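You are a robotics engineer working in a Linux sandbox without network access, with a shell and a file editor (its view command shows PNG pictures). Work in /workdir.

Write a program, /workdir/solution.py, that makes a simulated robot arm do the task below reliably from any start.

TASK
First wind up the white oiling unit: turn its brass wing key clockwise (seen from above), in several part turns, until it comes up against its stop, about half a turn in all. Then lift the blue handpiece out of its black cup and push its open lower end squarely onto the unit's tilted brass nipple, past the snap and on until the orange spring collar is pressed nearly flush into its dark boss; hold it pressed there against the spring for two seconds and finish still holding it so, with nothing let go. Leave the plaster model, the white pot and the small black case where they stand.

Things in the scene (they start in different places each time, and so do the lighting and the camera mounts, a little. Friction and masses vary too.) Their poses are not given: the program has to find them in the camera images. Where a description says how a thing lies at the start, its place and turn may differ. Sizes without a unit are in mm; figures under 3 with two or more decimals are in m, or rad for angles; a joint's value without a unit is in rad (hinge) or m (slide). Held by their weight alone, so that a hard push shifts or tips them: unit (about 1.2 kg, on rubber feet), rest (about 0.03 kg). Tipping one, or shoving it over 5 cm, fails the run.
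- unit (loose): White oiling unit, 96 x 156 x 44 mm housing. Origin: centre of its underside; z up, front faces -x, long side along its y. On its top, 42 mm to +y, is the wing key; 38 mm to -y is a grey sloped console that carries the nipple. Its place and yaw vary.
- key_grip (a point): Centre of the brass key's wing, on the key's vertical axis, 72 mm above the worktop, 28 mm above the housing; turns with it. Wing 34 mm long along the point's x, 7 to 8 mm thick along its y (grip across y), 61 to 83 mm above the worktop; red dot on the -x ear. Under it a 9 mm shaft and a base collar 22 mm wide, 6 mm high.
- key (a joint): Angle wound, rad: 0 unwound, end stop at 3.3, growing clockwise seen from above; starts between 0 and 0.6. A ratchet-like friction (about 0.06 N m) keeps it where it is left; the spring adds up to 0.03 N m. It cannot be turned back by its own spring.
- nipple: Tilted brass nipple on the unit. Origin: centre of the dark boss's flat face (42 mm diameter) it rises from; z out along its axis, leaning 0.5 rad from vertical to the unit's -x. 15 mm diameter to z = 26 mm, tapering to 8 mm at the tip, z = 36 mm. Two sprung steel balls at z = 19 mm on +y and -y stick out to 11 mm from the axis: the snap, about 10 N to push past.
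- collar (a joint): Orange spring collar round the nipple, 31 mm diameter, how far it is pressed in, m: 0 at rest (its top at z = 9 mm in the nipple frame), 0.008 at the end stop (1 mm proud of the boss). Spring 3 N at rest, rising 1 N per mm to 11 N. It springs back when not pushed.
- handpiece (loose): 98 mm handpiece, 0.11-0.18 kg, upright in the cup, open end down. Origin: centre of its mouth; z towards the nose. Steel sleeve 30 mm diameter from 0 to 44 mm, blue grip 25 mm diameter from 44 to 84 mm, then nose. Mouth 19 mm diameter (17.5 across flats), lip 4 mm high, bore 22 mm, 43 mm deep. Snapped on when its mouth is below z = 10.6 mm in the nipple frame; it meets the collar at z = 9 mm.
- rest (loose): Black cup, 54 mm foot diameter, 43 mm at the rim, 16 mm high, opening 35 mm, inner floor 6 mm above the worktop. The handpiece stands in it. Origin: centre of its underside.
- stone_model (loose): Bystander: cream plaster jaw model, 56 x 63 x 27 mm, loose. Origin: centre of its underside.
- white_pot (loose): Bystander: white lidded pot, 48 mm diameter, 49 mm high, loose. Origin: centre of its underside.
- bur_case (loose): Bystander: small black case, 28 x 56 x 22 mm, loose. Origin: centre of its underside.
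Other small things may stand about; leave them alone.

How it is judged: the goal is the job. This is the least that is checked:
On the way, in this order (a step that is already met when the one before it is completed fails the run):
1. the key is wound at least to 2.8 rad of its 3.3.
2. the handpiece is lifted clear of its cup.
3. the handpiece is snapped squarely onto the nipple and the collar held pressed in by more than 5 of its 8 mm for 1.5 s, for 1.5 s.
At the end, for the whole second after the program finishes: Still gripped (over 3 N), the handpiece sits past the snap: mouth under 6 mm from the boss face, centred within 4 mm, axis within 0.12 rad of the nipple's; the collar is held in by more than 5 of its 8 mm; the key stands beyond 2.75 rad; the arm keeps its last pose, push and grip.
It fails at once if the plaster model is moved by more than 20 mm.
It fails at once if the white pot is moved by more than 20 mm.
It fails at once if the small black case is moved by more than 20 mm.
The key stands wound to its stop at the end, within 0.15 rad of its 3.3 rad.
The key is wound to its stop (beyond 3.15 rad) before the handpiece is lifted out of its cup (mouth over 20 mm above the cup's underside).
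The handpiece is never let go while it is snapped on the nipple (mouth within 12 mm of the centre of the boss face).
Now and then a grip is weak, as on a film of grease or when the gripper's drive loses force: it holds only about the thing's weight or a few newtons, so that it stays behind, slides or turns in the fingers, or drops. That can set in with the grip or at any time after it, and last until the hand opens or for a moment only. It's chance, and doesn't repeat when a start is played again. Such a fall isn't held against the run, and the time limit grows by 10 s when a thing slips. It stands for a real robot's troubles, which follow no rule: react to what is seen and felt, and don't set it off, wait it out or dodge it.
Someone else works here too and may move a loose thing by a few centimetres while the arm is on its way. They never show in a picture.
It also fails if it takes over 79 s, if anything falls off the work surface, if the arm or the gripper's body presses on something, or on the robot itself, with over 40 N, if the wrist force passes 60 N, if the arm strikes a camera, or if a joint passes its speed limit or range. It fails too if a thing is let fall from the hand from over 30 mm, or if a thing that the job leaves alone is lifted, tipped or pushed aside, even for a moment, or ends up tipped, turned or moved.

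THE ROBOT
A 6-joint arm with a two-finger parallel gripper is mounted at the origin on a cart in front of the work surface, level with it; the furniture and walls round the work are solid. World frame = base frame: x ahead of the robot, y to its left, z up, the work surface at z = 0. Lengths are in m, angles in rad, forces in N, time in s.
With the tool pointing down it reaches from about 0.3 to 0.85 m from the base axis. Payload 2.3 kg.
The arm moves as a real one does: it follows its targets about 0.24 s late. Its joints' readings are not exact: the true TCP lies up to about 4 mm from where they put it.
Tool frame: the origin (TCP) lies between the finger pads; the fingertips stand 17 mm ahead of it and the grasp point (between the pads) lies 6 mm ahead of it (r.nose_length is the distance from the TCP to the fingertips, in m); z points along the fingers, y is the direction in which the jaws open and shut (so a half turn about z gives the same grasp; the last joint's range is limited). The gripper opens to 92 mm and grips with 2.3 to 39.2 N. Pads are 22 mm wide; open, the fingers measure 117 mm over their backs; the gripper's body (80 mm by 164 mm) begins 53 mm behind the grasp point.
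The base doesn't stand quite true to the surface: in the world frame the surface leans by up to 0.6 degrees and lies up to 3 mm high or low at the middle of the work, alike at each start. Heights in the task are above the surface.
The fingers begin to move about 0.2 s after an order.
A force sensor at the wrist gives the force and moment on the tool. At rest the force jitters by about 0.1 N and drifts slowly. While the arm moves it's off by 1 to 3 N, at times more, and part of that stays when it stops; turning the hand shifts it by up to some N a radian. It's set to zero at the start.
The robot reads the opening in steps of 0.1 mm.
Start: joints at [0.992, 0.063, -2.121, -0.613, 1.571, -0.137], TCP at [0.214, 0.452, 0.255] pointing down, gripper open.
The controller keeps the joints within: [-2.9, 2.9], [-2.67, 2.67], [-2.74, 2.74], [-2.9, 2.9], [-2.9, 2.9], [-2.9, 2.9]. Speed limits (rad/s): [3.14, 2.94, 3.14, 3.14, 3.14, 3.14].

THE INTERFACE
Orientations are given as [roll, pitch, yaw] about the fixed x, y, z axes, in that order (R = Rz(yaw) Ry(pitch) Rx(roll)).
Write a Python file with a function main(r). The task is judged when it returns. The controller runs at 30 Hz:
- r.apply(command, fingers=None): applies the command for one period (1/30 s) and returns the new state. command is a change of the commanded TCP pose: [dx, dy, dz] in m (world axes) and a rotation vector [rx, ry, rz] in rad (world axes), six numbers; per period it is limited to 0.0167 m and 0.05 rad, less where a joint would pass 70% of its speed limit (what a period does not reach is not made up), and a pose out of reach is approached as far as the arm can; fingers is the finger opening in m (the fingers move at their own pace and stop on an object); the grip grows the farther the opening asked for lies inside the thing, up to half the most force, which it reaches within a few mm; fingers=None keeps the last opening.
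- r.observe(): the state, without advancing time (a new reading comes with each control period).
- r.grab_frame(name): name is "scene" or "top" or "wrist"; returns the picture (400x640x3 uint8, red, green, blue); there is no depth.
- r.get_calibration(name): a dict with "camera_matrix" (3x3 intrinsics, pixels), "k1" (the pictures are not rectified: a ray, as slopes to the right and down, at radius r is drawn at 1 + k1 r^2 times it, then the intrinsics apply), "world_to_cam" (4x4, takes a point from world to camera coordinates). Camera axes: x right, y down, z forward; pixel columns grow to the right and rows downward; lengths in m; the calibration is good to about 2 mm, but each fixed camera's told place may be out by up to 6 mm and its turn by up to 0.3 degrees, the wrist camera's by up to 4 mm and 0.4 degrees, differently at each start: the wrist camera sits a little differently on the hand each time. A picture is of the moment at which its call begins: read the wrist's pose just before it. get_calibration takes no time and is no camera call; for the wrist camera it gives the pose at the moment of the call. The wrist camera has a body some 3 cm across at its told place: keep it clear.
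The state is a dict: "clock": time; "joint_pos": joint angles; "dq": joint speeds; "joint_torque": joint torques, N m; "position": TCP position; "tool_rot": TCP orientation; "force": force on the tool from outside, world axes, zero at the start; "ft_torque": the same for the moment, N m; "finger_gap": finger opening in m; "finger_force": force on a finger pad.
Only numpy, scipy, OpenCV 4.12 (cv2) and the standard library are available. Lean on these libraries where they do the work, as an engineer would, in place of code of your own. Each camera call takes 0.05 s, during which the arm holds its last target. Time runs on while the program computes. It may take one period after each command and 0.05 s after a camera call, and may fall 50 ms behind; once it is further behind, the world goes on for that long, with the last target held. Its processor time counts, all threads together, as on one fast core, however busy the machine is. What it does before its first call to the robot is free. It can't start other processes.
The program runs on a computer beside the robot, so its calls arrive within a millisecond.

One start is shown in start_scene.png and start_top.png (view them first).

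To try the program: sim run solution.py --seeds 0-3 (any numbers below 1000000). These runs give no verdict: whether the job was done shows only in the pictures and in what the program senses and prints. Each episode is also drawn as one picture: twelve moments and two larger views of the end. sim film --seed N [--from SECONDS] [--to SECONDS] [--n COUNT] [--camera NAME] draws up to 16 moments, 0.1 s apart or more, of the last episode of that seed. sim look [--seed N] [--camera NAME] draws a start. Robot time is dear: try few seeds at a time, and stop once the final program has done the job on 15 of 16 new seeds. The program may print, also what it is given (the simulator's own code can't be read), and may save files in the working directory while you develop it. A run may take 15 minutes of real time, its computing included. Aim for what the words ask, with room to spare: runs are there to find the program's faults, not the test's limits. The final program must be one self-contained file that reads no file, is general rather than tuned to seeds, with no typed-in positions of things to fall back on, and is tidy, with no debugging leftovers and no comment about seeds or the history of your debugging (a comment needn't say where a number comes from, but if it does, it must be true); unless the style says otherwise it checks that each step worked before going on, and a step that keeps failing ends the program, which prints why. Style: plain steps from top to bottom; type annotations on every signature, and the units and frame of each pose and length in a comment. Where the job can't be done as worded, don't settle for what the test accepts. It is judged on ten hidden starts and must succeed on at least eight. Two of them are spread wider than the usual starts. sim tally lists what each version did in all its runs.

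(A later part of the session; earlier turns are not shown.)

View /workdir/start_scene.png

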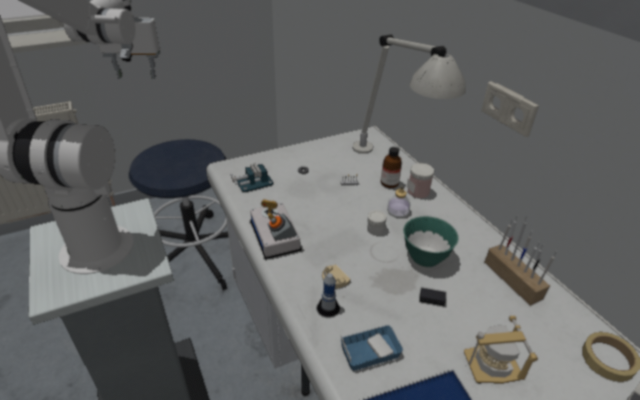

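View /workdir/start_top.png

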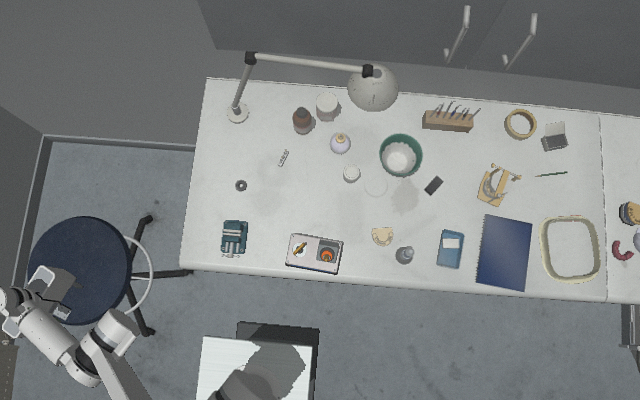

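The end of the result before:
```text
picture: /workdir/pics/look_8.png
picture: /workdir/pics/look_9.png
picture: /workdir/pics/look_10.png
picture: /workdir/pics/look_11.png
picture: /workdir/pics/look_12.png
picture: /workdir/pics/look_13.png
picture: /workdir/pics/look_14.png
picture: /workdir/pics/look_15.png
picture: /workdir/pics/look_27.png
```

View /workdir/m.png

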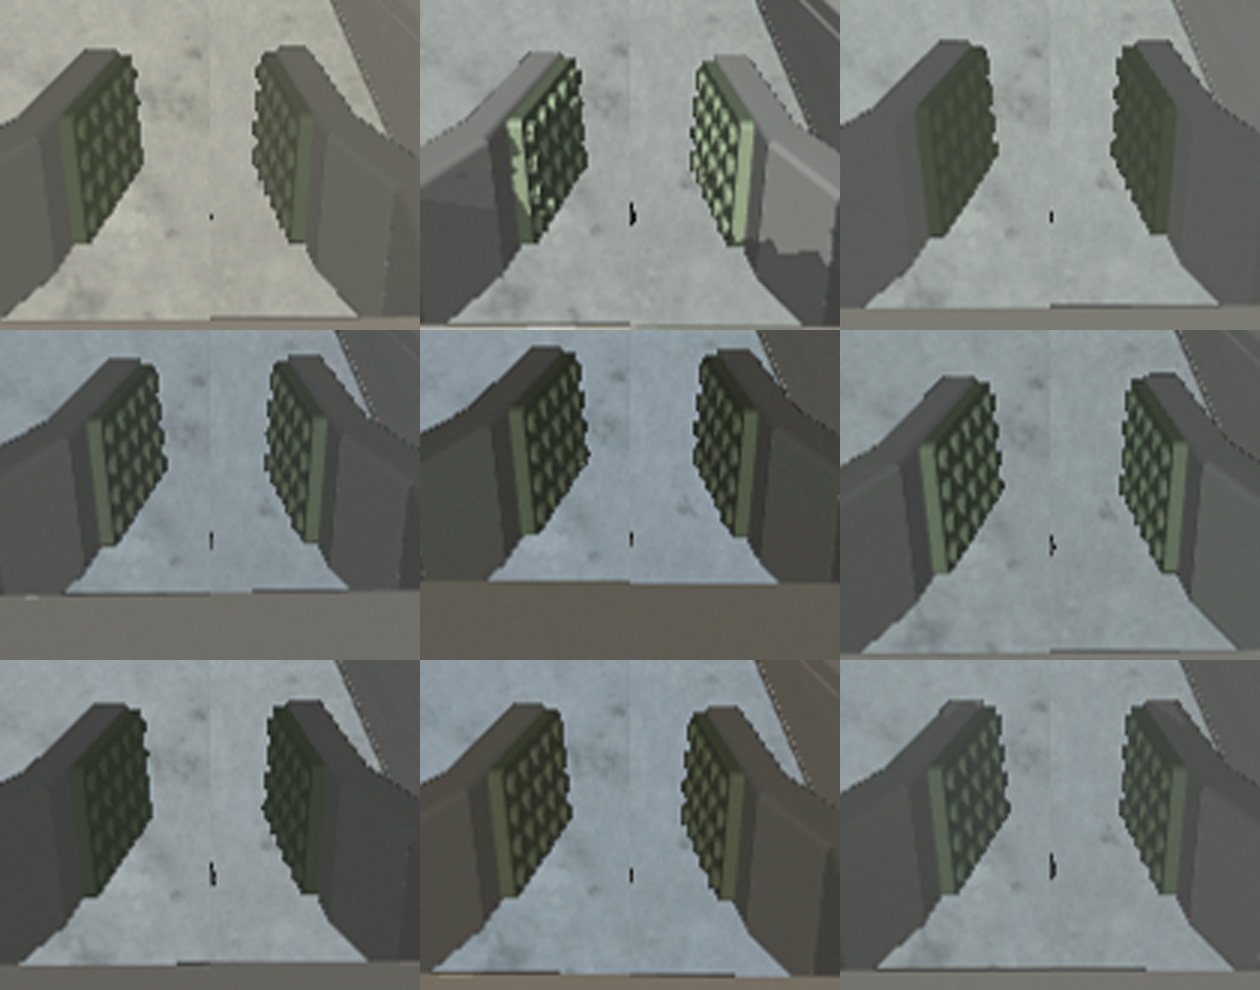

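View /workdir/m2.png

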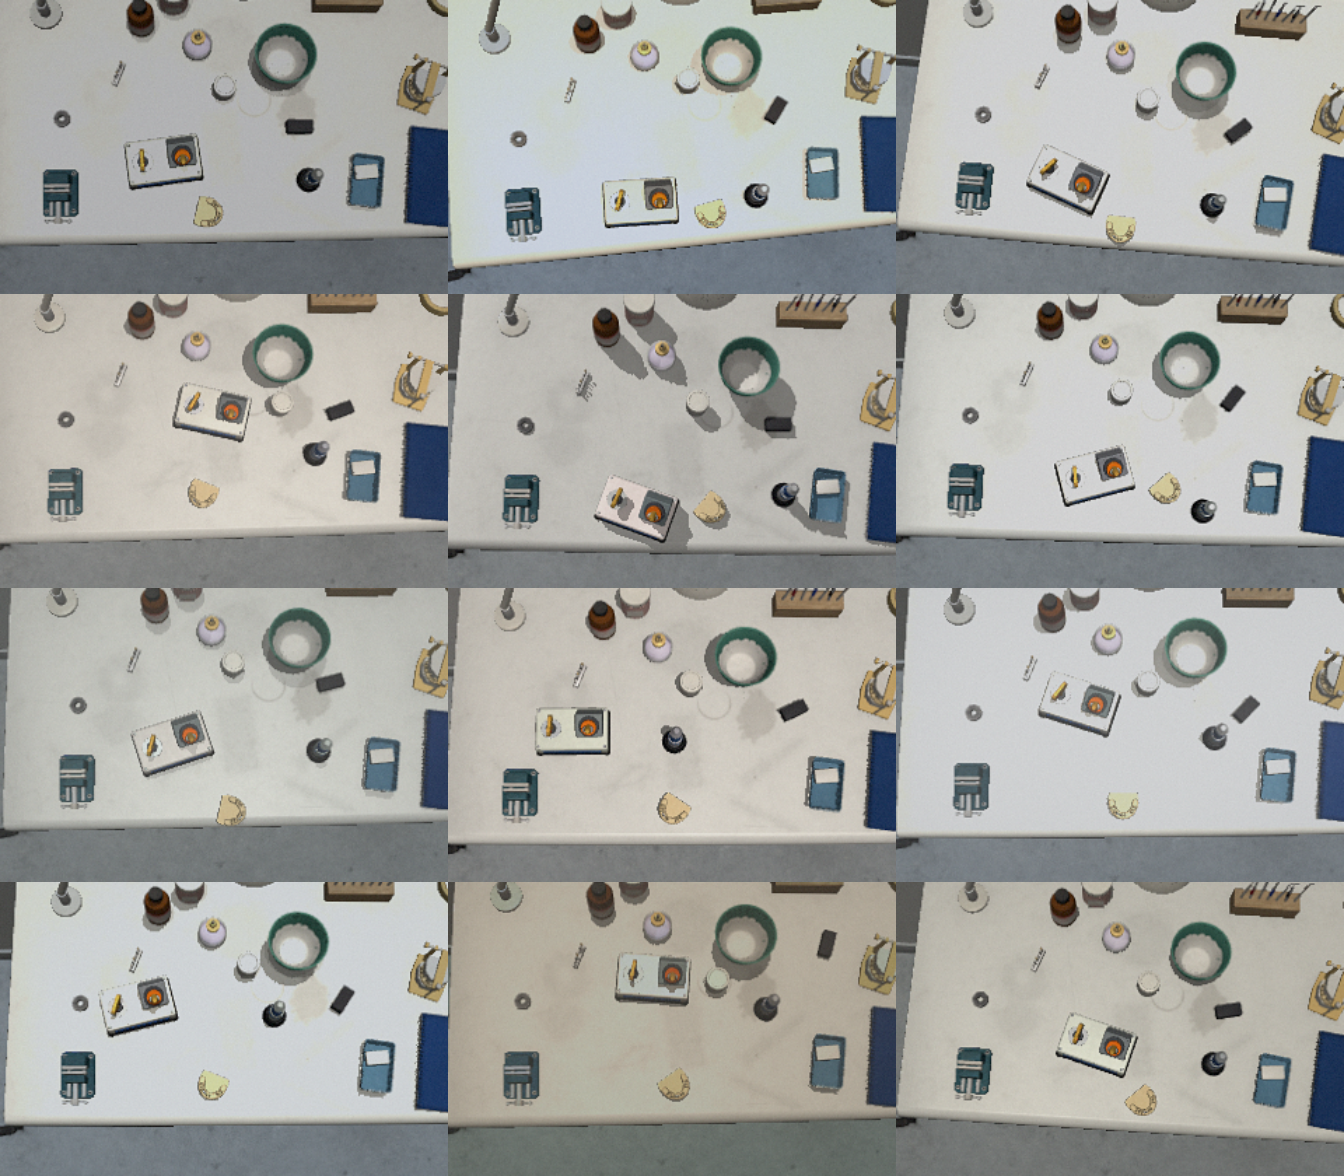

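```bash
cd /workdir; cat > off1.py <<'E'
import pickle,numpy as np,cv2
from scipy.spatial.transform import Rotation as Ro
from scipy.optimize import least_squares
np.set_printoptions(precision=4,suppress=True,linewidth=160)
log,tr=pickle.load(open('d/p1.pkl','rb'))
W=[l for l in log if l[0]=='wrist']
def T(s):
    t=np.eye(4); t[:3,3]=s['position']; t[:3,:3]=Ro.from_euler('xyz',s['tool_rot']).as_matrix(); return t
out=[]
for n,s,c,im in W[:8]:
    f=cv2.GaussianBlur(im.astype(np.float32),(0,0),.7)+4;L=np.log(f)
    warm=L[...,0]-L[...,2]; g=L[...,1]-.5*(L[...,0]+L[...,2])
    out.append(np.clip(np.dstack([-warm*0,g*900,warm*150]),0,255).astype(np.uint8))
cv2.imwrite('m.png',np.vstack([np.hstack(out[i:i+2]) for i in (0,4,6)]))
im=W[5][3]
for p in [(85,245),(65,285),(222,280),(212,280),(90,270),(100,230),(60,440),(180,150),(260,258),(260,240),(360,300),(100,320)]: print(p,im[p])
def ray(c,uv):
    x=cv2.undistortPoints(np.array([[uv]],float),c['camera_matrix'],np.array([c['k1'],0,0,0]))[0,0]
    t=np.linalg.inv(c['world_to_cam']); d=t[:3,:3]@np.r_[x,1]; return t[:3,3],d/np.linalg.norm(d)
def tri(a,b):
    A=sum(np.eye(3)-np.outer(d,d) for o,d in (a,b)); return np.linalg.solve(A,sum((np.eye(3)-np.outer(d,d))@o for o,d in (a,b)))
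sc,tp=log[0][2],log[1][2]
print('lamp head',tri(ray(sc,(433,68)),ray(tp,(355,72))),'joint',tri(ray(sc,(433,40)),ray(tp,(349,57))),'bowl rim',tri(ray(sc,(428,222)),ray(tp,(388,135))))
E
python3 off1.py
```

View /workdir/m.png

```text
(85, 245) [203 101  39]
(65, 285) [164 123  67]
(222, 280) [197 143  64]
(212, 280) [103  79  44]
(90, 270) [84 87 84]
(100, 230) [69 66 61]
(60, 440) [212 186 134]
(180, 150) [203 195 174]
(260, 258) [71 75 60]
(260, 240) [66 66 62]
(360, 300) [119 113 102]
(100, 320) [226 229 205]
lamp head [ 0.7648 -0.2476  0.4068] joint [ 0.7715 -0.23    0.4605] bowl rim [ 0.7194 -0.3652  0.0854]
```

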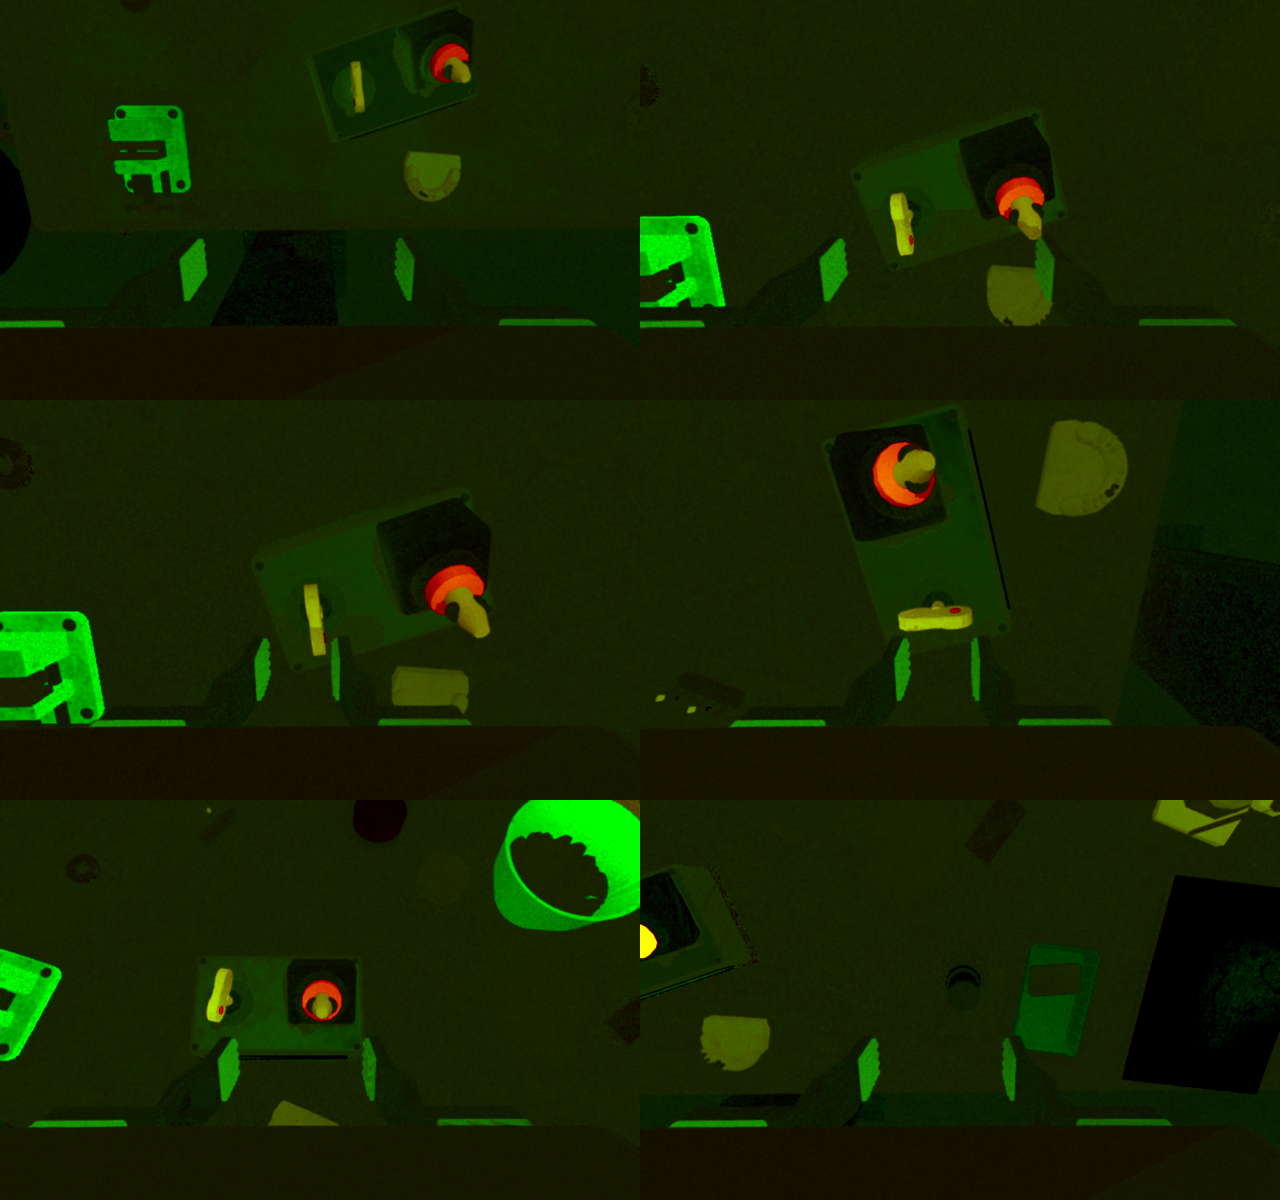

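```bash
cd /workdir; cat > off2.py <<'E'
import pickle,numpy as np,cv2
from scipy.spatial.transform import Rotation as Ro
from scipy.optimize import least_squares
np.set_printoptions(precision=2,suppress=True,linewidth=200)
log,tr=pickle.load(open('d/p1.pkl','rb'))
W=[l for l in log if l[0]=='wrist']
def T(s):
    t=np.eye(4); t[:3,3]=s['position']; t[:3,:3]=Ro.from_euler('xyz',s['tool_rot']).as_matrix(); return t
A=np.linspace(0,2*np.pi,24,endpoint=False);D=np.c_[np.cos(A),np.sin(A)]
def blobs(m,c):
    n,l,st,ce=cv2.connectedComponentsWithStats(m.astype(np.uint8));o=[]
    for i in range(1,n):
        if st[i,4]>60:
            p=np.argwhere(l==i)[:,::-1].astype(float)
            x=cv2.undistortPoints(p[None],c['camera_matrix'],np.array([c['k1'],0,0,0]))[:,0]*c['camera_matrix'][0,0]
            o.append((x.mean(0),(x@D.T).max(0)+.3))
    return o
def ring(r,z):
    a=np.linspace(0,2*np.pi,32,endpoint=False);return np.c_[r*np.cos(a),r*np.sin(a),np.full(32,z)]
def proj(P,Tcw,f):
    q=P@Tcw[:3,:3].T+Tcw[:3,3];return q[:,:2]/q[:,2:]*f
def models(x,s):
    ux,uy,uz,yaw,ka=x[6:11];nx,nz,er,ez,th,kx,pw,p0,p1,pi,po,ny=x[11:]
    Ru=Ro.from_euler('z',yaw);u=np.array([ux,uy,uz])
    nip=np.vstack([ring(.0155,0),ring(.0155,.009),ring(.0075,.026),ring(.004,.036)])
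    nip=Ru.apply(Ro.from_euler('y',-.5).apply(nip)+[nx,ny,nz])+u
    w=np.vstack([ring(1,t)[:,[0,2,1]]*[er,1,ez]+[sg*(kx-er),0,.072] for t in (-th,th) for sg in (-1,1)]+[ring(.0045,.05)])
    w=Ru.apply(Ro.from_euler('z',-ka).apply(w)+[0,.042,0])+u
    t=T(s);g=s['finger_gap']/2
    pads=[np.array([[a,sg*(g+b),c] for a in (-pw,pw) for b in (pi,po) for c in (p0,p1)])@t[:3,:3].T+t[:3,3] for sg in (-1,1)]
    return [nip,w]+pads
def cam(x,s,c):
    t=T(s);H=np.linalg.inv(t)@np.linalg.inv(c['world_to_cam']);H=H.copy();H[:3,3]+=x[:3];H[:3,:3]=Ro.from_rotvec(x[3:6]).as_matrix()@H[:3,:3]
    return np.linalg.inv(t@H)
x0=np.r_[np.zeros(6),.513,-.153,0,.32,.25, 0,.065,.011,.011,.004,.017,.011,-.005,.017,0,.003,-.038]
obs=[]
for i,(n,s,c,im) in enumerate(W[:9]):
    L=np.log(im.astype(np.float32)+4);warm=L[...,0]-L[...,2];g=cv2.GaussianBlur(L[...,1]-.5*(L[...,0]+L[...,2]),(0,0),.7)
    bw=blobs(warm>.62,c);bg=blobs(g>.095,c);f=c['camera_matrix'][0,0]
    for k,M in enumerate(models(x0,s)):
        if k<2 and i>6 or (i,k) in [(3,0),(1,3),(2,2),(3,1),(2,0)]:continue
        p=proj(M,cam(x0,s,c),f).mean(0);b=min(bw if k<2 else bg,key=lambda b:np.linalg.norm(b[0]-p));obs.append((i,k,b[1]))
def res(x,split=False):
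    o=[]
    for i,k,h in obs:
        n,s,c,im=W[i];o.append((proj(models(x,s)[k],cam(x,s,c),c['camera_matrix'][0,0])@D.T).max(0)-h)
    return o if split else np.r_[np.concatenate(o),x[:3]/.004,x[3:6]/.004,(x[19]-.017)/.0001]
f=least_squares(res,x0,loss='soft_l1',f_scale=.5,x_scale=.001)
x=f.x;print('cam',x[:6]*1e3,'unit',x[6:11]*1e3);print(dict(zip('nx,nz,er,ez,th,kx,pw,p0,p1,pi,po,ny'.split(','),np.round(x[11:]*1e3,2).tolist())))
for (i,k,h),e in zip(obs,res(x,1)):print(i,k,np.round(e,1))
E
python3 off2.py
```

```text
cam [ 1.78  3.53  2.75 -4.78  0.55  0.  ] unit [ 520.62 -162.05   -0.8   333.83  201.3 ]
{'nx': -4.93, 'nz': 73.48, 'er': 10.52, 'ez': 10.94, 'th': 3.45, 'kx': 21.57, 'pw': 9.52, 'p0': -5.57, 'p1': 16.92, 'pi': 0.68, 'po': 2.77, 'ny': -37.89}
0 0 [ 1.6  1.5  1.5  1.4  1.1  0.7  0.5  0.2  0.1 -0.4  0.6  0.6  0.8  0.1 -0.4 -0.2  0.1  0.1  0.5  0.6  1.1  1.2  1.5  1.1]
0 1 [ 1.4  0.9  0.7  0.5  0.2  0.   0.8  1.9  1.9  1.7  1.4  0.8  0.2 -0.2  0.1  0.4  0.3  0.1  1.1  1.1  1.1  1.   0.8  0.8]
0 2 [-0.9 -0.5 -0.4  0.   0.  -0.  -0.1 -0.1 -0.2 -0.3 -0.4 -0.5  0.2 -0.2 -0.7 -0.4 -0.2  0.   0.2  0.4  0.6  0.7  0.4 -0.2]
0 3 [ 0.4 -0.   0.1 -0.1 -0.2 -0.4 -0.5 -0.2  0.2  0.5  0.6  0.2  0.2  0.2  1.2  1.1  0.9  0.7  0.4  0.4  0.3  0.2 -0.4  0. ]
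1 0 [ 0.1  0.  -0.2 -0.3  0.1 -0.3  0.1  0.   0.2 -0.   0.1  0.7  0.7  0.9  0.5  1.3  0.8  0.8  1.4  0.8  0.5  1.3  0.3  0.4]
1 1 [-0.4 -1.  -0.8 -0.3 -0.4 -0.5 -0.3 -0.2 -0.1  0.1  0.1 -0.1  0.3 -0.1 -0.2 -0.3 -0.2  0.   0.5  0.2  0.  -0.2 -0.3  0.2]
1 2 [-0.9 -0.8 -0.6  0.   0.  -0.2 -1.  -0.6 -0.2 -0.3 -0.4 -0.5  0.2 -0.2 -0.7 -0.4 -0.2  0.   0.2  0.4  0.6  0.7  0.4 -0.4]
2 1 [-0.1 -0.   0.2  0.4  0.1  0.1  0.1 -0.3 -0.3 -0.1 -0.4 -0.6  0.2 -0.1 -0.3 -0.4 -0.3 -0.1  0.7  0.2  0.1 -0.1 -0.2 -0.2]
2 3 [ 0.4 -0.   0.5  0.6  0.6  0.6  0.5  0.8  1.   1.2  0.6  0.2  0.2  0.2  1.4  2.5  3.   3.3  3.4  4.1  4.4  3.8 -0.4  0. ]
3 2 [-1.3 -1.2 -0.1 -0.1 -0.2 -0.2 -0.3 -0.1  0.   0.1  0.2  0.3  0.6 -0.4 -0.1  0.1 -0.2 -0.5 -0.7 -0.1  0.4  0.4  0.3 -0.7]
3 3 [-10.8   0.5   0.3   0.2  -0.   -0.2  -0.5  -0.2   0.1  -4.  -22.7 -40.  -55.5 -53.8 -48.2 -39.8 -29.8 -24.6 -19.6 -17.5 -18.1 -17.6 -16.6 -14.5]
4 0 [ 0.2 -0.  -0.1 -0.2 -0.2 -0.1  0.7  0.5  0.6  1.1  0.3  0.5  1.6  0.9  0.9  0.7  0.3  0.2  0.   0.2 -0.   0.2  0.3  0.3]
4 1 [ 0.1  0.   0.1  0.1  0.1  0.   0.4  0.4  0.4  0.4  0.  -0.2 -0.1 -0.2 -0.1  0.1 -0.1 -0.3 -0.  -0.  -0.1 -0.2 -0.2 -0.2]
4 2 [-1.3 -1.5  0.2  0.6  0.3  0.  -0.3 -0.1  0.   0.1  0.2  0.3  0.6 -0.1 -0.1  0.1  0.2 -0.2 -0.7 -0.1  0.4  0.4  0.3 -0.6]
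4 3 [ 0.2  0.5  0.4  0.2 -0.  -0.2 -0.5  0.1  0.6  1.   0.9 -0.7 -1.5 -0.6  0.7  0.5  0.1 -0.3 -0.6 -0.1  0.3  0.8  0.4  0. ]
5 0 [0.2 0.5 0.5 1.1 0.2 0.5 0.2 0.6 0.2 0.4 0.6 0.5 0.3 0.4 0.6 0.4 0.5 0.7 0.9 0.7 0.2 0.  0.4 0.6]
5 1 [ 0.2 -0.2 -0.4 -0.3 -0.2 -0.4  0.8  0.  -0.1  0.1 -0.  -0.2  0.3 -0.1 -0.2 -0.2  0.   0.6  0.7 -0.1 -0.1  0.1 -0.3 -0.4]
5 2 [-1.3 -1.5  0.2  0.6  0.3  0.  -0.3 -0.1  0.   0.1  0.2  0.3  0.6 -0.1 -0.1  0.1 -0.2 -0.5 -0.7 -0.3  0.   0.4  0.3 -0.7]
5 3 [ 0.2  0.5  0.3  0.2 -0.  -0.2 -0.5 -0.2  0.1  0.3  0.4 -1.  -1.5 -0.8  0.2  0.5  0.1 -0.3 -0.6 -0.4 -0.2  0.1  0.3  0. ]
6 0 [ 0.9  0.3  0.6  1.   0.5  0.6  1.2  1.1  0.8  0.9  0.5  0.2  0.6 -0.   0.2  0.1 -0.5 -0.3 -0.7 -0.5 -0.4  0.1  0.1 -0. ]
6 1 [ 0.3  0.1  0.1 -0.2  0.1  0.2  0.2  0.4  0.2  0.2  0.2  0.2 -0.2 -0.4  0.   0.1 -0.1 -0.   0.1 -0.3 -0.1 -0.4 -0.4 -0.5]
6 2 [-0.6 -0.5 -0.5  0.  -0.  -0.1 -0.2 -0.1  0.1  0.1 -0.2 -0.5 -0.3 -0.5 -0.7 -0.5 -0.6 -0.7 -0.8 -0.4 -0.1  0.2  0.1 -0.9]
6 3 [ 0.2  0.5  0.6  0.7  0.3 -0.1 -0.5  0.1  0.7  1.2  1.1 -0.5 -0.7  0.   1.   1.1  0.6 -0.  -0.6 -0.4 -0.1  0.2  0.  -0.5]
7 2 [-0.6 -0.5 -0.5  0.  -0.  -0.1 -0.2 -0.1  0.   0.1  0.2  0.  -0.3 -0.5 -0.8 -0.5 -0.3 -0.5 -0.8 -0.2  0.4  0.9  0.6 -0.6]
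7 3 [ 0.2  0.2  0.1 -0.  -0.2 -0.3 -0.5 -0.2  0.2  0.4  0.6 -0.7 -0.7  0.3  1.2  1.1  1.   0.7  0.4  0.6  0.8  0.9  0.5 -0.2]
8 2 [-0.6 -0.8 -0.   0.  -0.  -0.1 -0.2 -0.1  0.   0.1  0.2  0.  -0.3 -0.5 -0.7 -0.5 -0.6 -0.7 -0.8 -0.4 -0.1  0.2  0.5 -0.6]
8 3 [ 0.1  0.5  0.6  0.7  0.3 -0.1 -0.5  0.1  0.7  1.2  0.6 -0.7 -0.7  0.3  1.5  1.9  1.5  1.   0.4  0.4  0.3  0.2  0.  -0.2]
```

```bash
cd /workdir; cat > probe2.py <<'E'
import pickle,glob
def main(r):
    log=[]
    for n in ('scene','top','wrist'):
        s=r.observe(); c=r.get_calibration(n); log.append((n,s,c,r.grab_frame(n)))
    pickle.dump(log,open('d/s_%d.pkl'%(c['camera_matrix'][0,2]*1000),'wb'))
E
sim run probe2.py --seeds 4-17 | tail -3; ls d; python3 -c "
import pickle,numpy as np
np.set_printoptions(precision=4,suppress=True,linewidth=200)
log,tr=pickle.load(open('d/p1.pkl','rb'))
for s in tr:
  if 17.2<s['clock']<19: print(round(s['clock'],2),s['position'],s['force'],s['ft_torque'],s['finger_gap'])
"
```

```text
seed 17: ran (1.45 s)
  peaks (forces smoothed over 0.04 s; joint_speed as a share of its limit): {'wrist_N': 0.01, 'joint_speed': 0.0}
14 run
p1.pkl
s_321523.pkl
17.23 [ 0.4777 -0.4387  0.2008] [-0.6737  0.0313 -0.0257] [-0.014   0.0088 -0.0001] 0.05994
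17.27 [ 0.4777 -0.439   0.2008] [-0.7369 -0.1027 -0.1629] [-0.0111 -0.0095 -0.0106] 0.05994
17.3 [ 0.4778 -0.4392  0.2009] [-0.8107  0.1027 -0.0474] [-0.0015 -0.0078  0.0046] 0.05994
17.33 [ 0.4778 -0.4394  0.2009] [-0.8995 -0.0485 -0.2398] [-0.0155  0.     -0.0041] 0.05994
17.37 [ 0.4778 -0.4396  0.2009] [-0.6301 -0.1421 -0.2369] [-0.0093 -0.0014  0.006 ] 0.05994
17.45 [ 0.4778 -0.4399  0.2008] [-0.7555  0.1702  0.1642] [-0.0105 -0.0088  0.007 ] 0.05994
17.48 [ 0.4778 -0.4399  0.2008] [-0.685   0.1436 -0.0542] [-0.0132  0.007  -0.0022] 0.05994
17.52 [ 0.4778 -0.44    0.2007] [-0.5748  0.0585  0.1005] [-0.0143  0.0028  0.0087] 0.05994
17.55 [ 0.4778 -0.44    0.2004] [-0.6808  0.236  -0.0729] [-0.0033 -0.004  -0.0003] 0.05994
17.58 [ 0.4779 -0.4402  0.2   ] [-0.7836  0.2705 -0.0815] [-0.0058  0.0161 -0.0037] 0.05994
17.62 [ 0.4783 -0.4407  0.1994] [-0.9497  0.2357  0.3236] [-0.0001 -0.0017  0.0028] 0.05994
17.65 [ 0.4788 -0.4412  0.1982] [-1.0066 -0.2567  0.7574] [-0.011  -0.0066 -0.0111] 0.05994
17.68 [ 0.4791 -0.4417  0.1957] [-1.1737 -0.0091  1.235 ] [-0.019   0.0061 -0.0076] 0.05994
17.72 [ 0.4793 -0.4418  0.1919] [-0.1726  0.6012  0.6781] [-0.0225 -0.0115  0.0054] 0.05994
17.75 [ 0.4792 -0.4417  0.1869] [-1.0676  0.219   1.1   ] [-0.0142 -0.0021 -0.0091] 0.05994
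17.78 [ 0.479  -0.4415  0.1812] [-0.7328 -0.0542  0.299 ] [-0.0142 -0.0092 -0.0071] 0.05994
17.82 [ 0.4787 -0.4413  0.1749] [-0.6201  0.1571 -0.6815] [ 0.0001 -0.0047 -0.0053] 0.05994
17.85 [ 0.4784 -0.4409  0.1686] [-0.1158  0.0837  0.1094] [-0.0168  0.0004  0.0072] 0.05994
17.88 [ 0.4781 -0.4406  0.1625] [0.1027 0.279  0.3642] [-0.013  -0.0112  0.0023] 0.05994
17.92 [ 0.4777 -0.4402  0.1569] [-0.263   0.3423 -0.5813] [-0.008   0.003  -0.0049] 0.05994
17.95 [ 0.4775 -0.4399  0.1523] [-0.7618  0.1408 -1.0309] [-0.0136  0.0076 -0.0064] 0.05994
17.98 [ 0.4773 -0.4397  0.1487] [-0.8265  0.0433 -0.8435] [-0.0085 -0.0029 -0.0102] 0.05994
18.02 [ 0.4772 -0.4397  0.1461] [-0.8322  0.1596 -0.5367] [-0.0087 -0.005  -0.0018] 0.05994
18.05 [ 0.4773 -0.4398  0.1446] [-0.5989  0.2901 -0.3841] [-0.0128 -0.0054 -0.001 ] 0.05994
18.08 [ 0.4775 -0.44    0.1438] [-0.5109  0.021  -0.3078] [-0.0058 -0.0003 -0.0047] 0.05994
18.12 [ 0.4777 -0.4402  0.1436] [-0.4938 -0.0758 -0.0359] [-0.0146 -0.0021 -0.0148] 0.05994
18.15 [ 0.4779 -0.4405  0.1436] [-0.6378  0.0082 -0.095 ] [-0.0157 -0.0169 -0.0016] 0.05994
18.18 [ 0.4781 -0.4407  0.1437] [-0.7014 -0.0118  0.3037] [-0.0088 -0.008  -0.0063] 0.05994
18.22 [ 0.4783 -0.4408  0.1438] [-0.5972 -0.0688  0.3803] [-0.0107 -0.0061 -0.0044] 0.05994
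18.25 [ 0.4783 -0.4409  0.1438] [-0.5969 -0.1978  0.3386] [-0.0175 -0.0046  0.002 ] 0.05994
18.28 [ 0.4783 -0.4409  0.1436] [-0.6841 -0.0389  0.3624] [-0.0166 -0.0057 -0.0124] 0.05994
18.32 [ 0.4783 -0.4409  0.1434] [-0.6198  0.0177  0.044 ] [ 0.0015 -0.0061 -0.0077] 0.05994
18.35 [ 0.4782 -0.4408  0.143 ] [-0.5925 -0.0509  0.205 ] [-0.0035 -0.005   0.005 ] 0.05994
18.38 [ 0.4782 -0.4407  0.1426] [-0.7358  0.0233  0.1911] [-0.0042  0.0034 -0.0003] 0.05994
18.42 [ 0.4781 -0.4407  0.1423] [-0.806  -0.1781  0.1097] [-0.0076  0.0008 -0.0079] 0.05994
18.5 [ 0.478  -0.4405  0.1416] [-0.9342 -0.0525  0.2173] [-0.0076 -0.0054 -0.0094] 0.05994
18.53 [ 0.478  -0.4405  0.1414] [-0.8779 -0.0385  0.2921] [-0.0116 -0.0095 -0.007 ] 0.05994
18.57 [ 0.4779 -0.4405  0.1413] [-0.9795 -0.0771  0.2397] [-0.0136 -0.0085 -0.0118] 0.05994
18.6 [ 0.4779 -0.4405  0.1412] [-0.954   0.0029  0.044 ] [-0.0067  0.0116 -0.0033] 0.05994
18.63 [ 0.4779 -0.4405  0.1412] [-0.7021  0.0099  0.0198] [-0.0171 -0.0052  0.0012] 0.05994
18.67 [ 0.4779 -0.4405  0.1411] [-0.6941 -0.2127  0.0114] [-0.0146 -0.01   -0.0148] 0.05994
18.7 [ 0.4779 -0.4405  0.1411] [-0.6622 -0.1655  0.1743] [-0.0131 -0.0009 -0.014 ] 0.058455
18.73 [ 0.4779 -0.4405  0.1411] [-0.8293 -0.4408  0.1877] [-0.0166 -0.0019 -0.0003] 0.05562
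18.77 [ 0.4779 -0.4405  0.141 ] [-0.7729  0.206   0.2148] [-0.0046 -0.0035 -0.0114] 0.05184
18.8 [ 0.4779 -0.4405  0.141 ] [-0.7429 -0.0102  0.1103] [-0.0224 -0.0083  0.0059] 0.047925
18.83 [ 0.4779 -0.4404  0.141 ] [-1.0053  0.196   0.2469] [-0.0031 -0.0094 -0.0002] 0.04374
18.87 [ 0.4779 -0.4404  0.141 ] [-0.7607 -0.1198  0.5946] [-0.0151 -0.0137 -0.0072] 0.039420000000000004
18.9 [ 0.4779 -0.4404  0.1409] [-0.794  -0.3252  0.4678] [-0.0064 -0.006  -0.0128] 0.0351
18.93 [ 0.4779 -0.4405  0.1409] [-0.7121 -0.2492  0.3709] [-0.0132  0.0002 -0.0052] 0.030780000000000002
18.97 [ 0.4779 -0.4405  0.1409] [-0.9522  0.1395 -0.031 ] [-0.011  -0.0023 -0.0067] 0.026325
```

```bash
cd /workdir; rm d/s_*; sed -i "s/c\['camera_matrix'\]\[0,2\]\*1000/100+len(glob.glob('d\/s_*'))/" probe2.py; sim run probe2.py --seeds 6-17 | tail -1; ls d; cat > off3.py <<'E'
import pickle,glob,numpy as np,cv2
np.set_printoptions(precision=4,suppress=True,linewidth=200)
from scipy.spatial.transform import Rotation as Ro
o=[]
for f in sorted(glob.glob('d/s_*')):
    L=pickle.load(open(f,'rb'))
    n,s,c,im=L[2];t=np.eye(4); t[:3,3]=s['position']; t[:3,:3]=Ro.from_euler('xyz',s['tool_rot']).as_matrix()
    H=np.linalg.inv(t)@np.linalg.inv(c['world_to_cam']);print(H[:3,3],Ro.from_matrix(H[:3,:3]).as_rotvec(),c['k1'],c['camera_matrix'][0,0],np.linalg.inv(L[0][2]['world_to_cam'])[:3,3])
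    o.append(cv2.resize(L[0][3][150:400,200:500,::-1],None,fx=1.3,fy=1.3))
cv2.imwrite('m.png',np.vstack([np.hstack(o[i:i+4]) for i in (0,4,8)]))
E
python3 off3.py
```

View /workdir/m.png

```text
12 run
p1.pkl
s_100.pkl
s_101.pkl
s_102.pkl
s_103.pkl
s_104.pkl
s_105.pkl
s_106.pkl
s_107.pkl
s_108.pkl
s_109.pkl
s_110.pkl
s_111.pkl
[ 0.0705  0.0062 -0.1355] [-0.2076 -0.2086  1.56  ] 0.009468816737853766 334.06542297770545 [ 0.1623 -0.9723  0.818 ]
[ 0.0705  0.0062 -0.1355] [-0.2076 -0.2086  1.56  ] 0.009468816737853766 334.06542297770545 [ 0.1297 -0.9807  0.8131]
[ 0.0705  0.0062 -0.1355] [-0.2076 -0.2086  1.56  ] 0.009468816737853766 334.06542297770545 [ 0.1409 -0.9679  0.7935]
[ 0.0705  0.0062 -0.1355] [-0.2076 -0.2086  1.56  ] 0.009468816737853766 334.06542297770545 [ 0.1304 -0.9934  0.7899]
[ 0.0705  0.0062 -0.1355] [-0.2076 -0.2086  1.56  ] 0.009468816737853766 334.06542297770545 [ 0.1608 -0.985   0.8082]
[ 0.0705  0.0062 -0.1355] [-0.2076 -0.2086  1.56  ] 0.009468816737853766 334.06542297770545 [ 0.1312 -0.9789  0.7918]
[ 0.0705  0.0062 -0.1355] [-0.2076 -0.2086  1.56  ] 0.009468816737853766 334.06542297770545 [ 0.1318 -0.9764  0.8139]
[ 0.0705  0.0062 -0.1355] [-0.2076 -0.2086  1.56  ] 0.009468816737853766 334.06542297770545 [ 0.1488 -0.9821  0.7949]
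[ 0.0705  0.0062 -0.1355] [-0.2076 -0.2086  1.56  ] 0.009468816737853766 334.06542297770545 [ 0.1257 -0.9869  0.7899]
[ 0.0705  0.0062 -0.1355] [-0.2076 -0.2086  1.56  ] 0.009468816737853766 334.06542297770545 [ 0.1499 -0.9845  0.7914]
[ 0.0705  0.0062 -0.1355] [-0.2076 -0.2086  1.56  ] 0.009468816737853766 334.06542297770545 [ 0.1411 -1.0052  0.8099]
[ 0.0705  0.0062 -0.1355] [-0.2076 -0.2086  1.56  ] 0.009468816737853766 334.06542297770545 [ 0.1525 -0.9932  0.7971]
```

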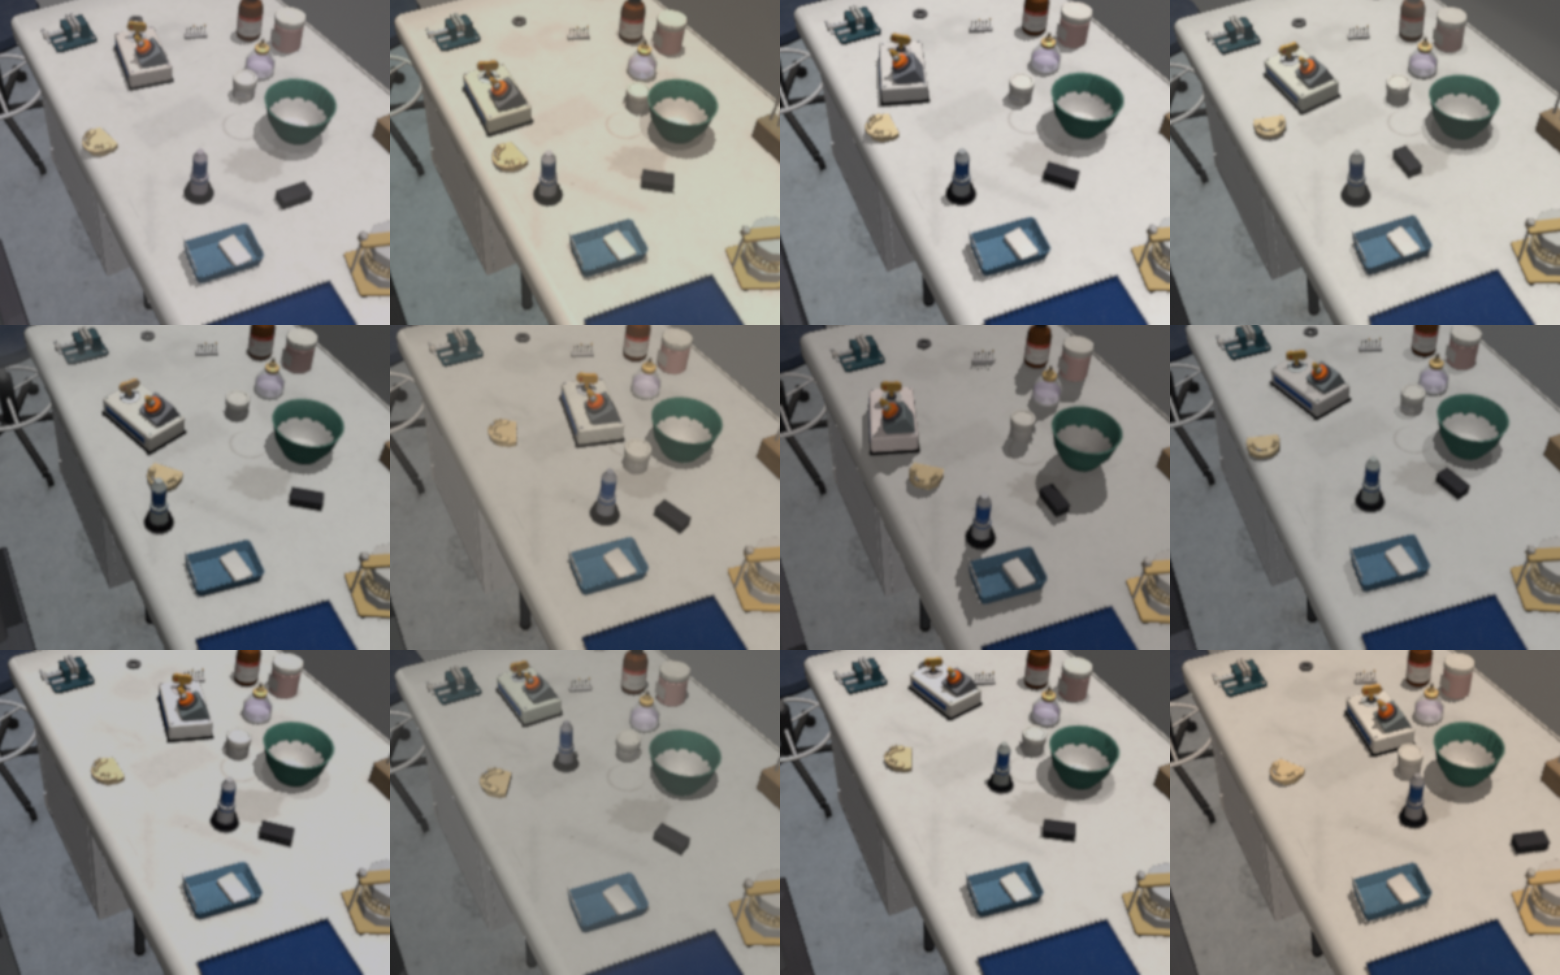

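```bash
cd /workdir; cat > base.py <<'E'
"""Wind the oiling unit's key, then press the handpiece onto the unit's nipple and hold it there.

Lengths are in m, angles in rad, forces in N, moments in N m, times in s. A pose is a 4x4 matrix
that takes points of a thing's own frame to the world frame, unless its comment names another.
"""
from dataclasses import dataclass
from typing import Any, Callable, Optional, Sequence

import cv2
import numpy as np
from scipy.optimize import least_squares
from scipy.spatial.transform import Rotation

cv2.setNumThreads(1)
Array = np.ndarray
RATE = 30  # control periods per s


class StepFailed(Exception):
    """A step that cannot be done; the message says why."""


# ---------------------------------------------------------------- geometry

def shift(x: float = 0.0, y: float = 0.0, z: float = 0.0) -> Array:
    """A pure translation, m."""
    pose = np.eye(4)
    pose[:3, 3] = x, y, z
    return pose


def turn(x: float = 0.0, y: float = 0.0, z: float = 0.0) -> Array:
    """A pure rotation by the rotation vector (x, y, z), rad."""
    pose = np.eye(4)
    pose[:3, :3] = cv2.Rodrigues(np.array([x, y, z], float))[0]
    return pose


def carry(pose: Array, points: Array) -> Array:
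    """Points (m) of the pose's own frame, in its parent frame."""
    return points @ pose[:3, :3].T + pose[:3, 3]


def difference(goal: Array, start: Array) -> Array:
    """Translation (m) and rotation vector (rad) from start to goal, in their parent's axes."""
    spin = Rotation.from_matrix(goal[:3, :3] @ start[:3, :3].T).as_rotvec()
    return np.r_[goal[:3, 3] - start[:3, 3], spin]


def heading(pose: Array) -> float:
    """Yaw of a pose about the world's z, rad, taken from its y axis."""
    return float(np.arctan2(-pose[0, 1], pose[1, 1]))


def rings(*sections: tuple[float, float]) -> Array:
    """Points on circles round the z axis, each given as (radius, z), m."""
    angles = np.linspace(0, 2 * np.pi, 32, endpoint=False)
    return np.vstack([np.c_[radius * np.cos(angles), radius * np.sin(angles), np.full(32, z)]
                      for radius, z in sections])


DOWN = turn(x=np.pi)  # the tool pointing down, its camera on the +x side
GRASP_AHEAD = 0.006  # m, grasp point along the tool's z

KEY_IN_UNIT = shift(0, 0.042, 0.072)  # the wing's centre with the key unwound, unit frame
NIPPLE_IN_UNIT = shift(-0.005, -0.038, 0.0735) @ turn(y=-0.5)  # unit frame
KEY_STOP = 3.3  # rad

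# Points whose convex hull is the coloured part, m, each in the part's own frame.
NIPPLE_SHAPE = rings((0.0152, 0), (0.0152, 0.009), (0.0075, 0.026), (0.004, 0.036))
WING_SHAPE = np.vstack([carry(shift(x=ear) @ turn(x=np.pi / 2), rings((0.0108, -0.0035), (0.0108, 0.0035)))
                        for ear in (-0.0108, 0.0108)] + [rings((0.0045, -0.022))])
PAD_SHAPE = np.array([[x, y, z] for x in (-0.0095, 0.0095) for y in (0.0007, 0.0028)
                      for z in (-0.0056, 0.017)])  # the +y pad with the jaws shut, tool frame


# ---------------------------------------------------------------- pictures

_ANGLES = np.linspace(0, 2 * np.pi, 24, endpoint=False)
DIRECTIONS = np.c_[np.cos(_ANGLES), np.sin(_ANGLES)]


@dataclass
class View:
    """One picture and the camera that took it."""
    image: Array  # RGB
    matrix: Array  # intrinsics, pixels
    k1: float
    camera: Array  # camera pose, world frame

    def pixels(self, points: Array) -> Array:
        """Where world points (m) are drawn: (column, row)."""
        local = (points - self.camera[:3, 3]) @ self.camera[:3, :3]
        slopes = local[:, :2] / np.maximum(local[:, 2:], 1e-3)
        slopes = slopes * (1 + self.k1 * np.sum(slopes ** 2, axis=1, keepdims=True))
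        return slopes @ self.matrix[:2, :2].T + self.matrix[:2, 2]

    def point_at(self, pixel: Array, height: float) -> Array:
        """The world point (m) at the given height (m) that is drawn at a pixel."""
        slopes = cv2.undistortPoints(np.array([[pixel]], float), self.matrix, np.array([self.k1, 0, 0, 0]))
        ray = self.camera[:3, :3] @ np.append(slopes, 1)
        return self.camera[:3, 3] + ray * (height - self.camera[2, 3]) / ray[2]

    def sample(self, values: Array, points: Array) -> Array:
        """A per-pixel map read at world points (m); zero outside the picture."""
        return map_coordinates(values, self.pixels(points).T[::-1], order=1)

    def tint(self, weights: Sequence[float]) -> Array:
        """Weighted sum of the log colours, relative to the picture's median: blind to shadows."""
        logs = cv2.log(cv2.GaussianBlur(self.image.astype(np.float32), (0, 0), 0.6) + 4)
        values = cv2.transform(logs, np.array([weights], np.float32))
        return values - np.median(values[::8, ::8])


WARM, GREEN, ORANGE, BLUE = (1, 0, -1), (-0.5, 1, -0.5), (1, -1, 0), (-0.5, -0.5, 1)


def blobs(mask: Array, min_area: int) -> list[Array]:
    """The outlines (pixels) of a mask's patches."""
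    contours = cv2.findContours(mask.astype(np.uint8), cv2.RETR_EXTERNAL, cv2.CHAIN_APPROX_NONE)[0]
    return [c[:, 0].astype(float) for c in contours if cv2.contourArea(c) >= min_area]


def extent(pixels: Array) -> Array:
    """How far a set of pixels reaches in each of DIRECTIONS; this describes its convex outline."""
    return (pixels @ DIRECTIONS.T).max(axis=0)


def patch_near(values: Array, expected: Array, least: float, reach: float) -> Optional[Array]:
    """The extent of the patch of a tint map that best matches the expected pixels, if there is one.

    The patch must be tinted by `least` and lie within `reach` pixels. It is cut out half-way
    between its own tint and grey, so that haze and coloured light do not change its size.
    """
    def closest(level: float) -> Optional[Array]:
        found = blobs(values > level, 40)
        misses = [np.abs(extent(b) - extent(expected)).mean() for b in found]
        return found[int(np.argmin(misses))] if found and min(misses) < reach else None

    outline = closest(least)
    if outline is None:
        return None
    inside = cv2.fillPoly(np.zeros(values.shape, np.uint8), [outline.astype(np.int32)], 1) > 0
    outline = closest(0.5 * np.percentile(values[inside & (values > least)], 40))
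    return None if outline is None else extent(outline) + 0.3


def fit(misfit: Callable[[Array], Array], prior: Array) -> tuple[Array, float]:
    """Small corrections that make outlines match, and the median misfit that is left (pixels).

    `prior` is the expected size of each correction (m or rad).
    """
    result = least_squares(lambda x: np.r_[misfit(x * prior), 0.5 * x], np.zeros(len(prior)),
                           loss="soft_l1", f_scale=0.5, max_nfev=25, ftol=1e-3)
    return result.x * prior, float(np.median(np.abs(result.fun[:-len(prior)])))


def spots(values: Array, size: float) -> Array:
    """How much each pixel's neighbourhood (size in pixels) stands above its surroundings."""
    return np.maximum(cv2.GaussianBlur(values, (0, 0), size) - cv2.GaussianBlur(values, (0, 0), 2.5 * size), 0)


def survey(top: View, scene: View) -> tuple[Array, Array]:
    """Rough world positions (m) of the orange collar and of the handpiece's grip.

    Each is the place within the arm's reach on which the two fixed cameras agree best.
    """
    x, y = np.mgrid[0.25:0.8:0.005, -0.7:0.5:0.005].reshape(2, -1)
    ground = np.c_[x, y, 0 * x][np.hypot(x, y) < 0.85]
    collars, grips, cups = (ground + [0, 0, z] for z in (0.08, 0.064, 0.02))
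    orange = [view.sample(spots(view.image @ np.float32([1, -1.5, 0.5]), 3), collars) for view in (top, scene)]
    blue = scene.sample(spots(scene.tint(BLUE), 3), grips)
    dark = [view.sample(spots(-view.image.mean(axis=2, dtype=np.float32), 6), cups) for view in (top, scene)]
    return collars[np.argmax(orange[0] * orange[1])], grips[np.argmax(blue * dark[0] * dark[1])]


def camera_correction(view: View, tool: Array, gap: float) -> Array:
    """The wrist camera's true pose in its told frame, from where it sees the two green pads."""
    pad = PAD_SHAPE + [0, gap / 2, 0]
    pads = [carry(tool, pad * [1, side, 1]) for side in (-1, 1)]
    green = view.tint(GREEN)
    seen = [patch_near(green, view.pixels(points), 0.05, 20) for points in pads]
    if any(outline is None for outline in seen):
        raise StepFailed("the wrist camera does not see the finger pads")

    def misfit(x: Array) -> Array:
        moved = replace(view, camera=view.camera @ shift(*x[:3]) @ turn(z=x[3]))
        return np.concatenate([extent(moved.pixels(p)) - s for p, s in zip(pads, seen)])

    x, error = fit(misfit, np.array([0.003, 0.003, 0.003, 0.003]))
    print("cam", np.round(x * 1000, 1), round(error, 2))
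    return shift(*x[:3]) @ turn(z=x[3])
E
sed -i 's/^from dataclasses import dataclass/from dataclasses import dataclass, replace/; s/^from scipy.optimize/from scipy.ndimage import map_coordinates\nfrom scipy.optimize/' base.py
cat > off4.py <<'E'
from base import *
import pickle,glob,time
np.set_printoptions(precision=3,suppress=True,linewidth=200)
V=lambda l:View(l[3],l[2]['camera_matrix'],l[2]['k1'],np.linalg.inv(l[2]['world_to_cam']))
def T(s):
    t=np.eye(4); t[:3,3]=s['position']; t[:3,:3]=Rotation.from_euler('xyz',s['tool_rot']).as_matrix(); return t
if __name__=='__main__':
  o=[]
  for f in sorted(glob.glob('d/s_*')):
    L=pickle.load(open(f,'rb'));t0=time.time()
    a,b=survey(V(L[1]),V(L[0]));t1=time.time()
    camera_correction(V(L[2]),T(L[2][1]),L[2][1]['finger_gap']);print(a,b,round(t1-t0,3),round(time.time()-t1,3))
    im=L[1][3][...,::-1].copy()
    for p in V(L[1]).pixels(np.array([a,b])):cv2.circle(im,tuple(p.round().astype(int).tolist()),14,(0,0,255),1)
    o.append(im[100:310,180:500])
  cv2.imwrite('m.png',np.vstack([np.hstack(o[i:i+4]) for i in (0,4,8)]))
  for l in pickle.load(open('d/p1.pkl','rb'))[0][2:3]:camera_correction(V(l),T(l[1]),l[1]['finger_gap'])
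E
python3 off4.py
```

View /workdir/m.png

```text
cam [ 0.4 -1.5  5.4  2.7] 0.28
[ 0.545 -0.09   0.08 ] [ 0.49  -0.415  0.064] 0.102 0.034
cam [ 2.7 -1.8  3.1 -3.5] 0.22
[ 0.44 -0.19  0.08] [ 0.43  -0.4    0.064] 0.082 0.019
cam [-0.1 -1.   3.6  0.4] 0.23
[ 0.465 -0.13   0.08 ] [ 0.44  -0.41   0.064] 0.092 0.022
cam [ 2.7 -1.2  3.3  3.4] 0.26
[ 0.515 -0.15   0.08 ] [ 0.46  -0.425  0.064] 0.096 0.022
cam [ 1.9 -0.2  5.1  0.9] 0.28
[ 0.49  -0.215  0.08 ] [ 0.405 -0.415  0.064] 0.086 0.02
cam [ 4.1 -2.3  0.1  2.1] 0.27
[ 0.6   -0.255  0.08 ] [ 0.515 -0.44   0.064] 0.093 0.023
cam [ 0.1 -3.4  0.5 -2.4] 0.24
[ 0.41 -0.18  0.08] [ 0.45  -0.46   0.064] 0.086 0.02
cam [-0.5 -1.2  4.   0.4] 0.31
[ 0.53 -0.14  0.08] [ 0.49  -0.415  0.064] 0.11 0.033
cam [ 5.2 -0.8  5.4  1.5] 0.18
[ 0.605 -0.165  0.08 ] [ 0.54  -0.42   0.064] 0.1 0.028
cam [ 0.8 -2.6  2.9  3.3] 0.29
[ 0.57  -0.045  0.08 ] [ 0.55  -0.22   0.064] 0.097 0.027
cam [ 2.2 -3.3  4.1  0.6] 0.23
[ 0.605 -0.07   0.08 ] [ 0.575 -0.325  0.064] 0.108 0.023
cam [ 2.   0.8  5.5 -3.4] 0.24
[ 0.64  -0.215  0.08 ] [ 0.575 -0.42   0.064] 0.119 0.024
cam [ 4.3 -2.4  2.7  3.1] 0.18
```

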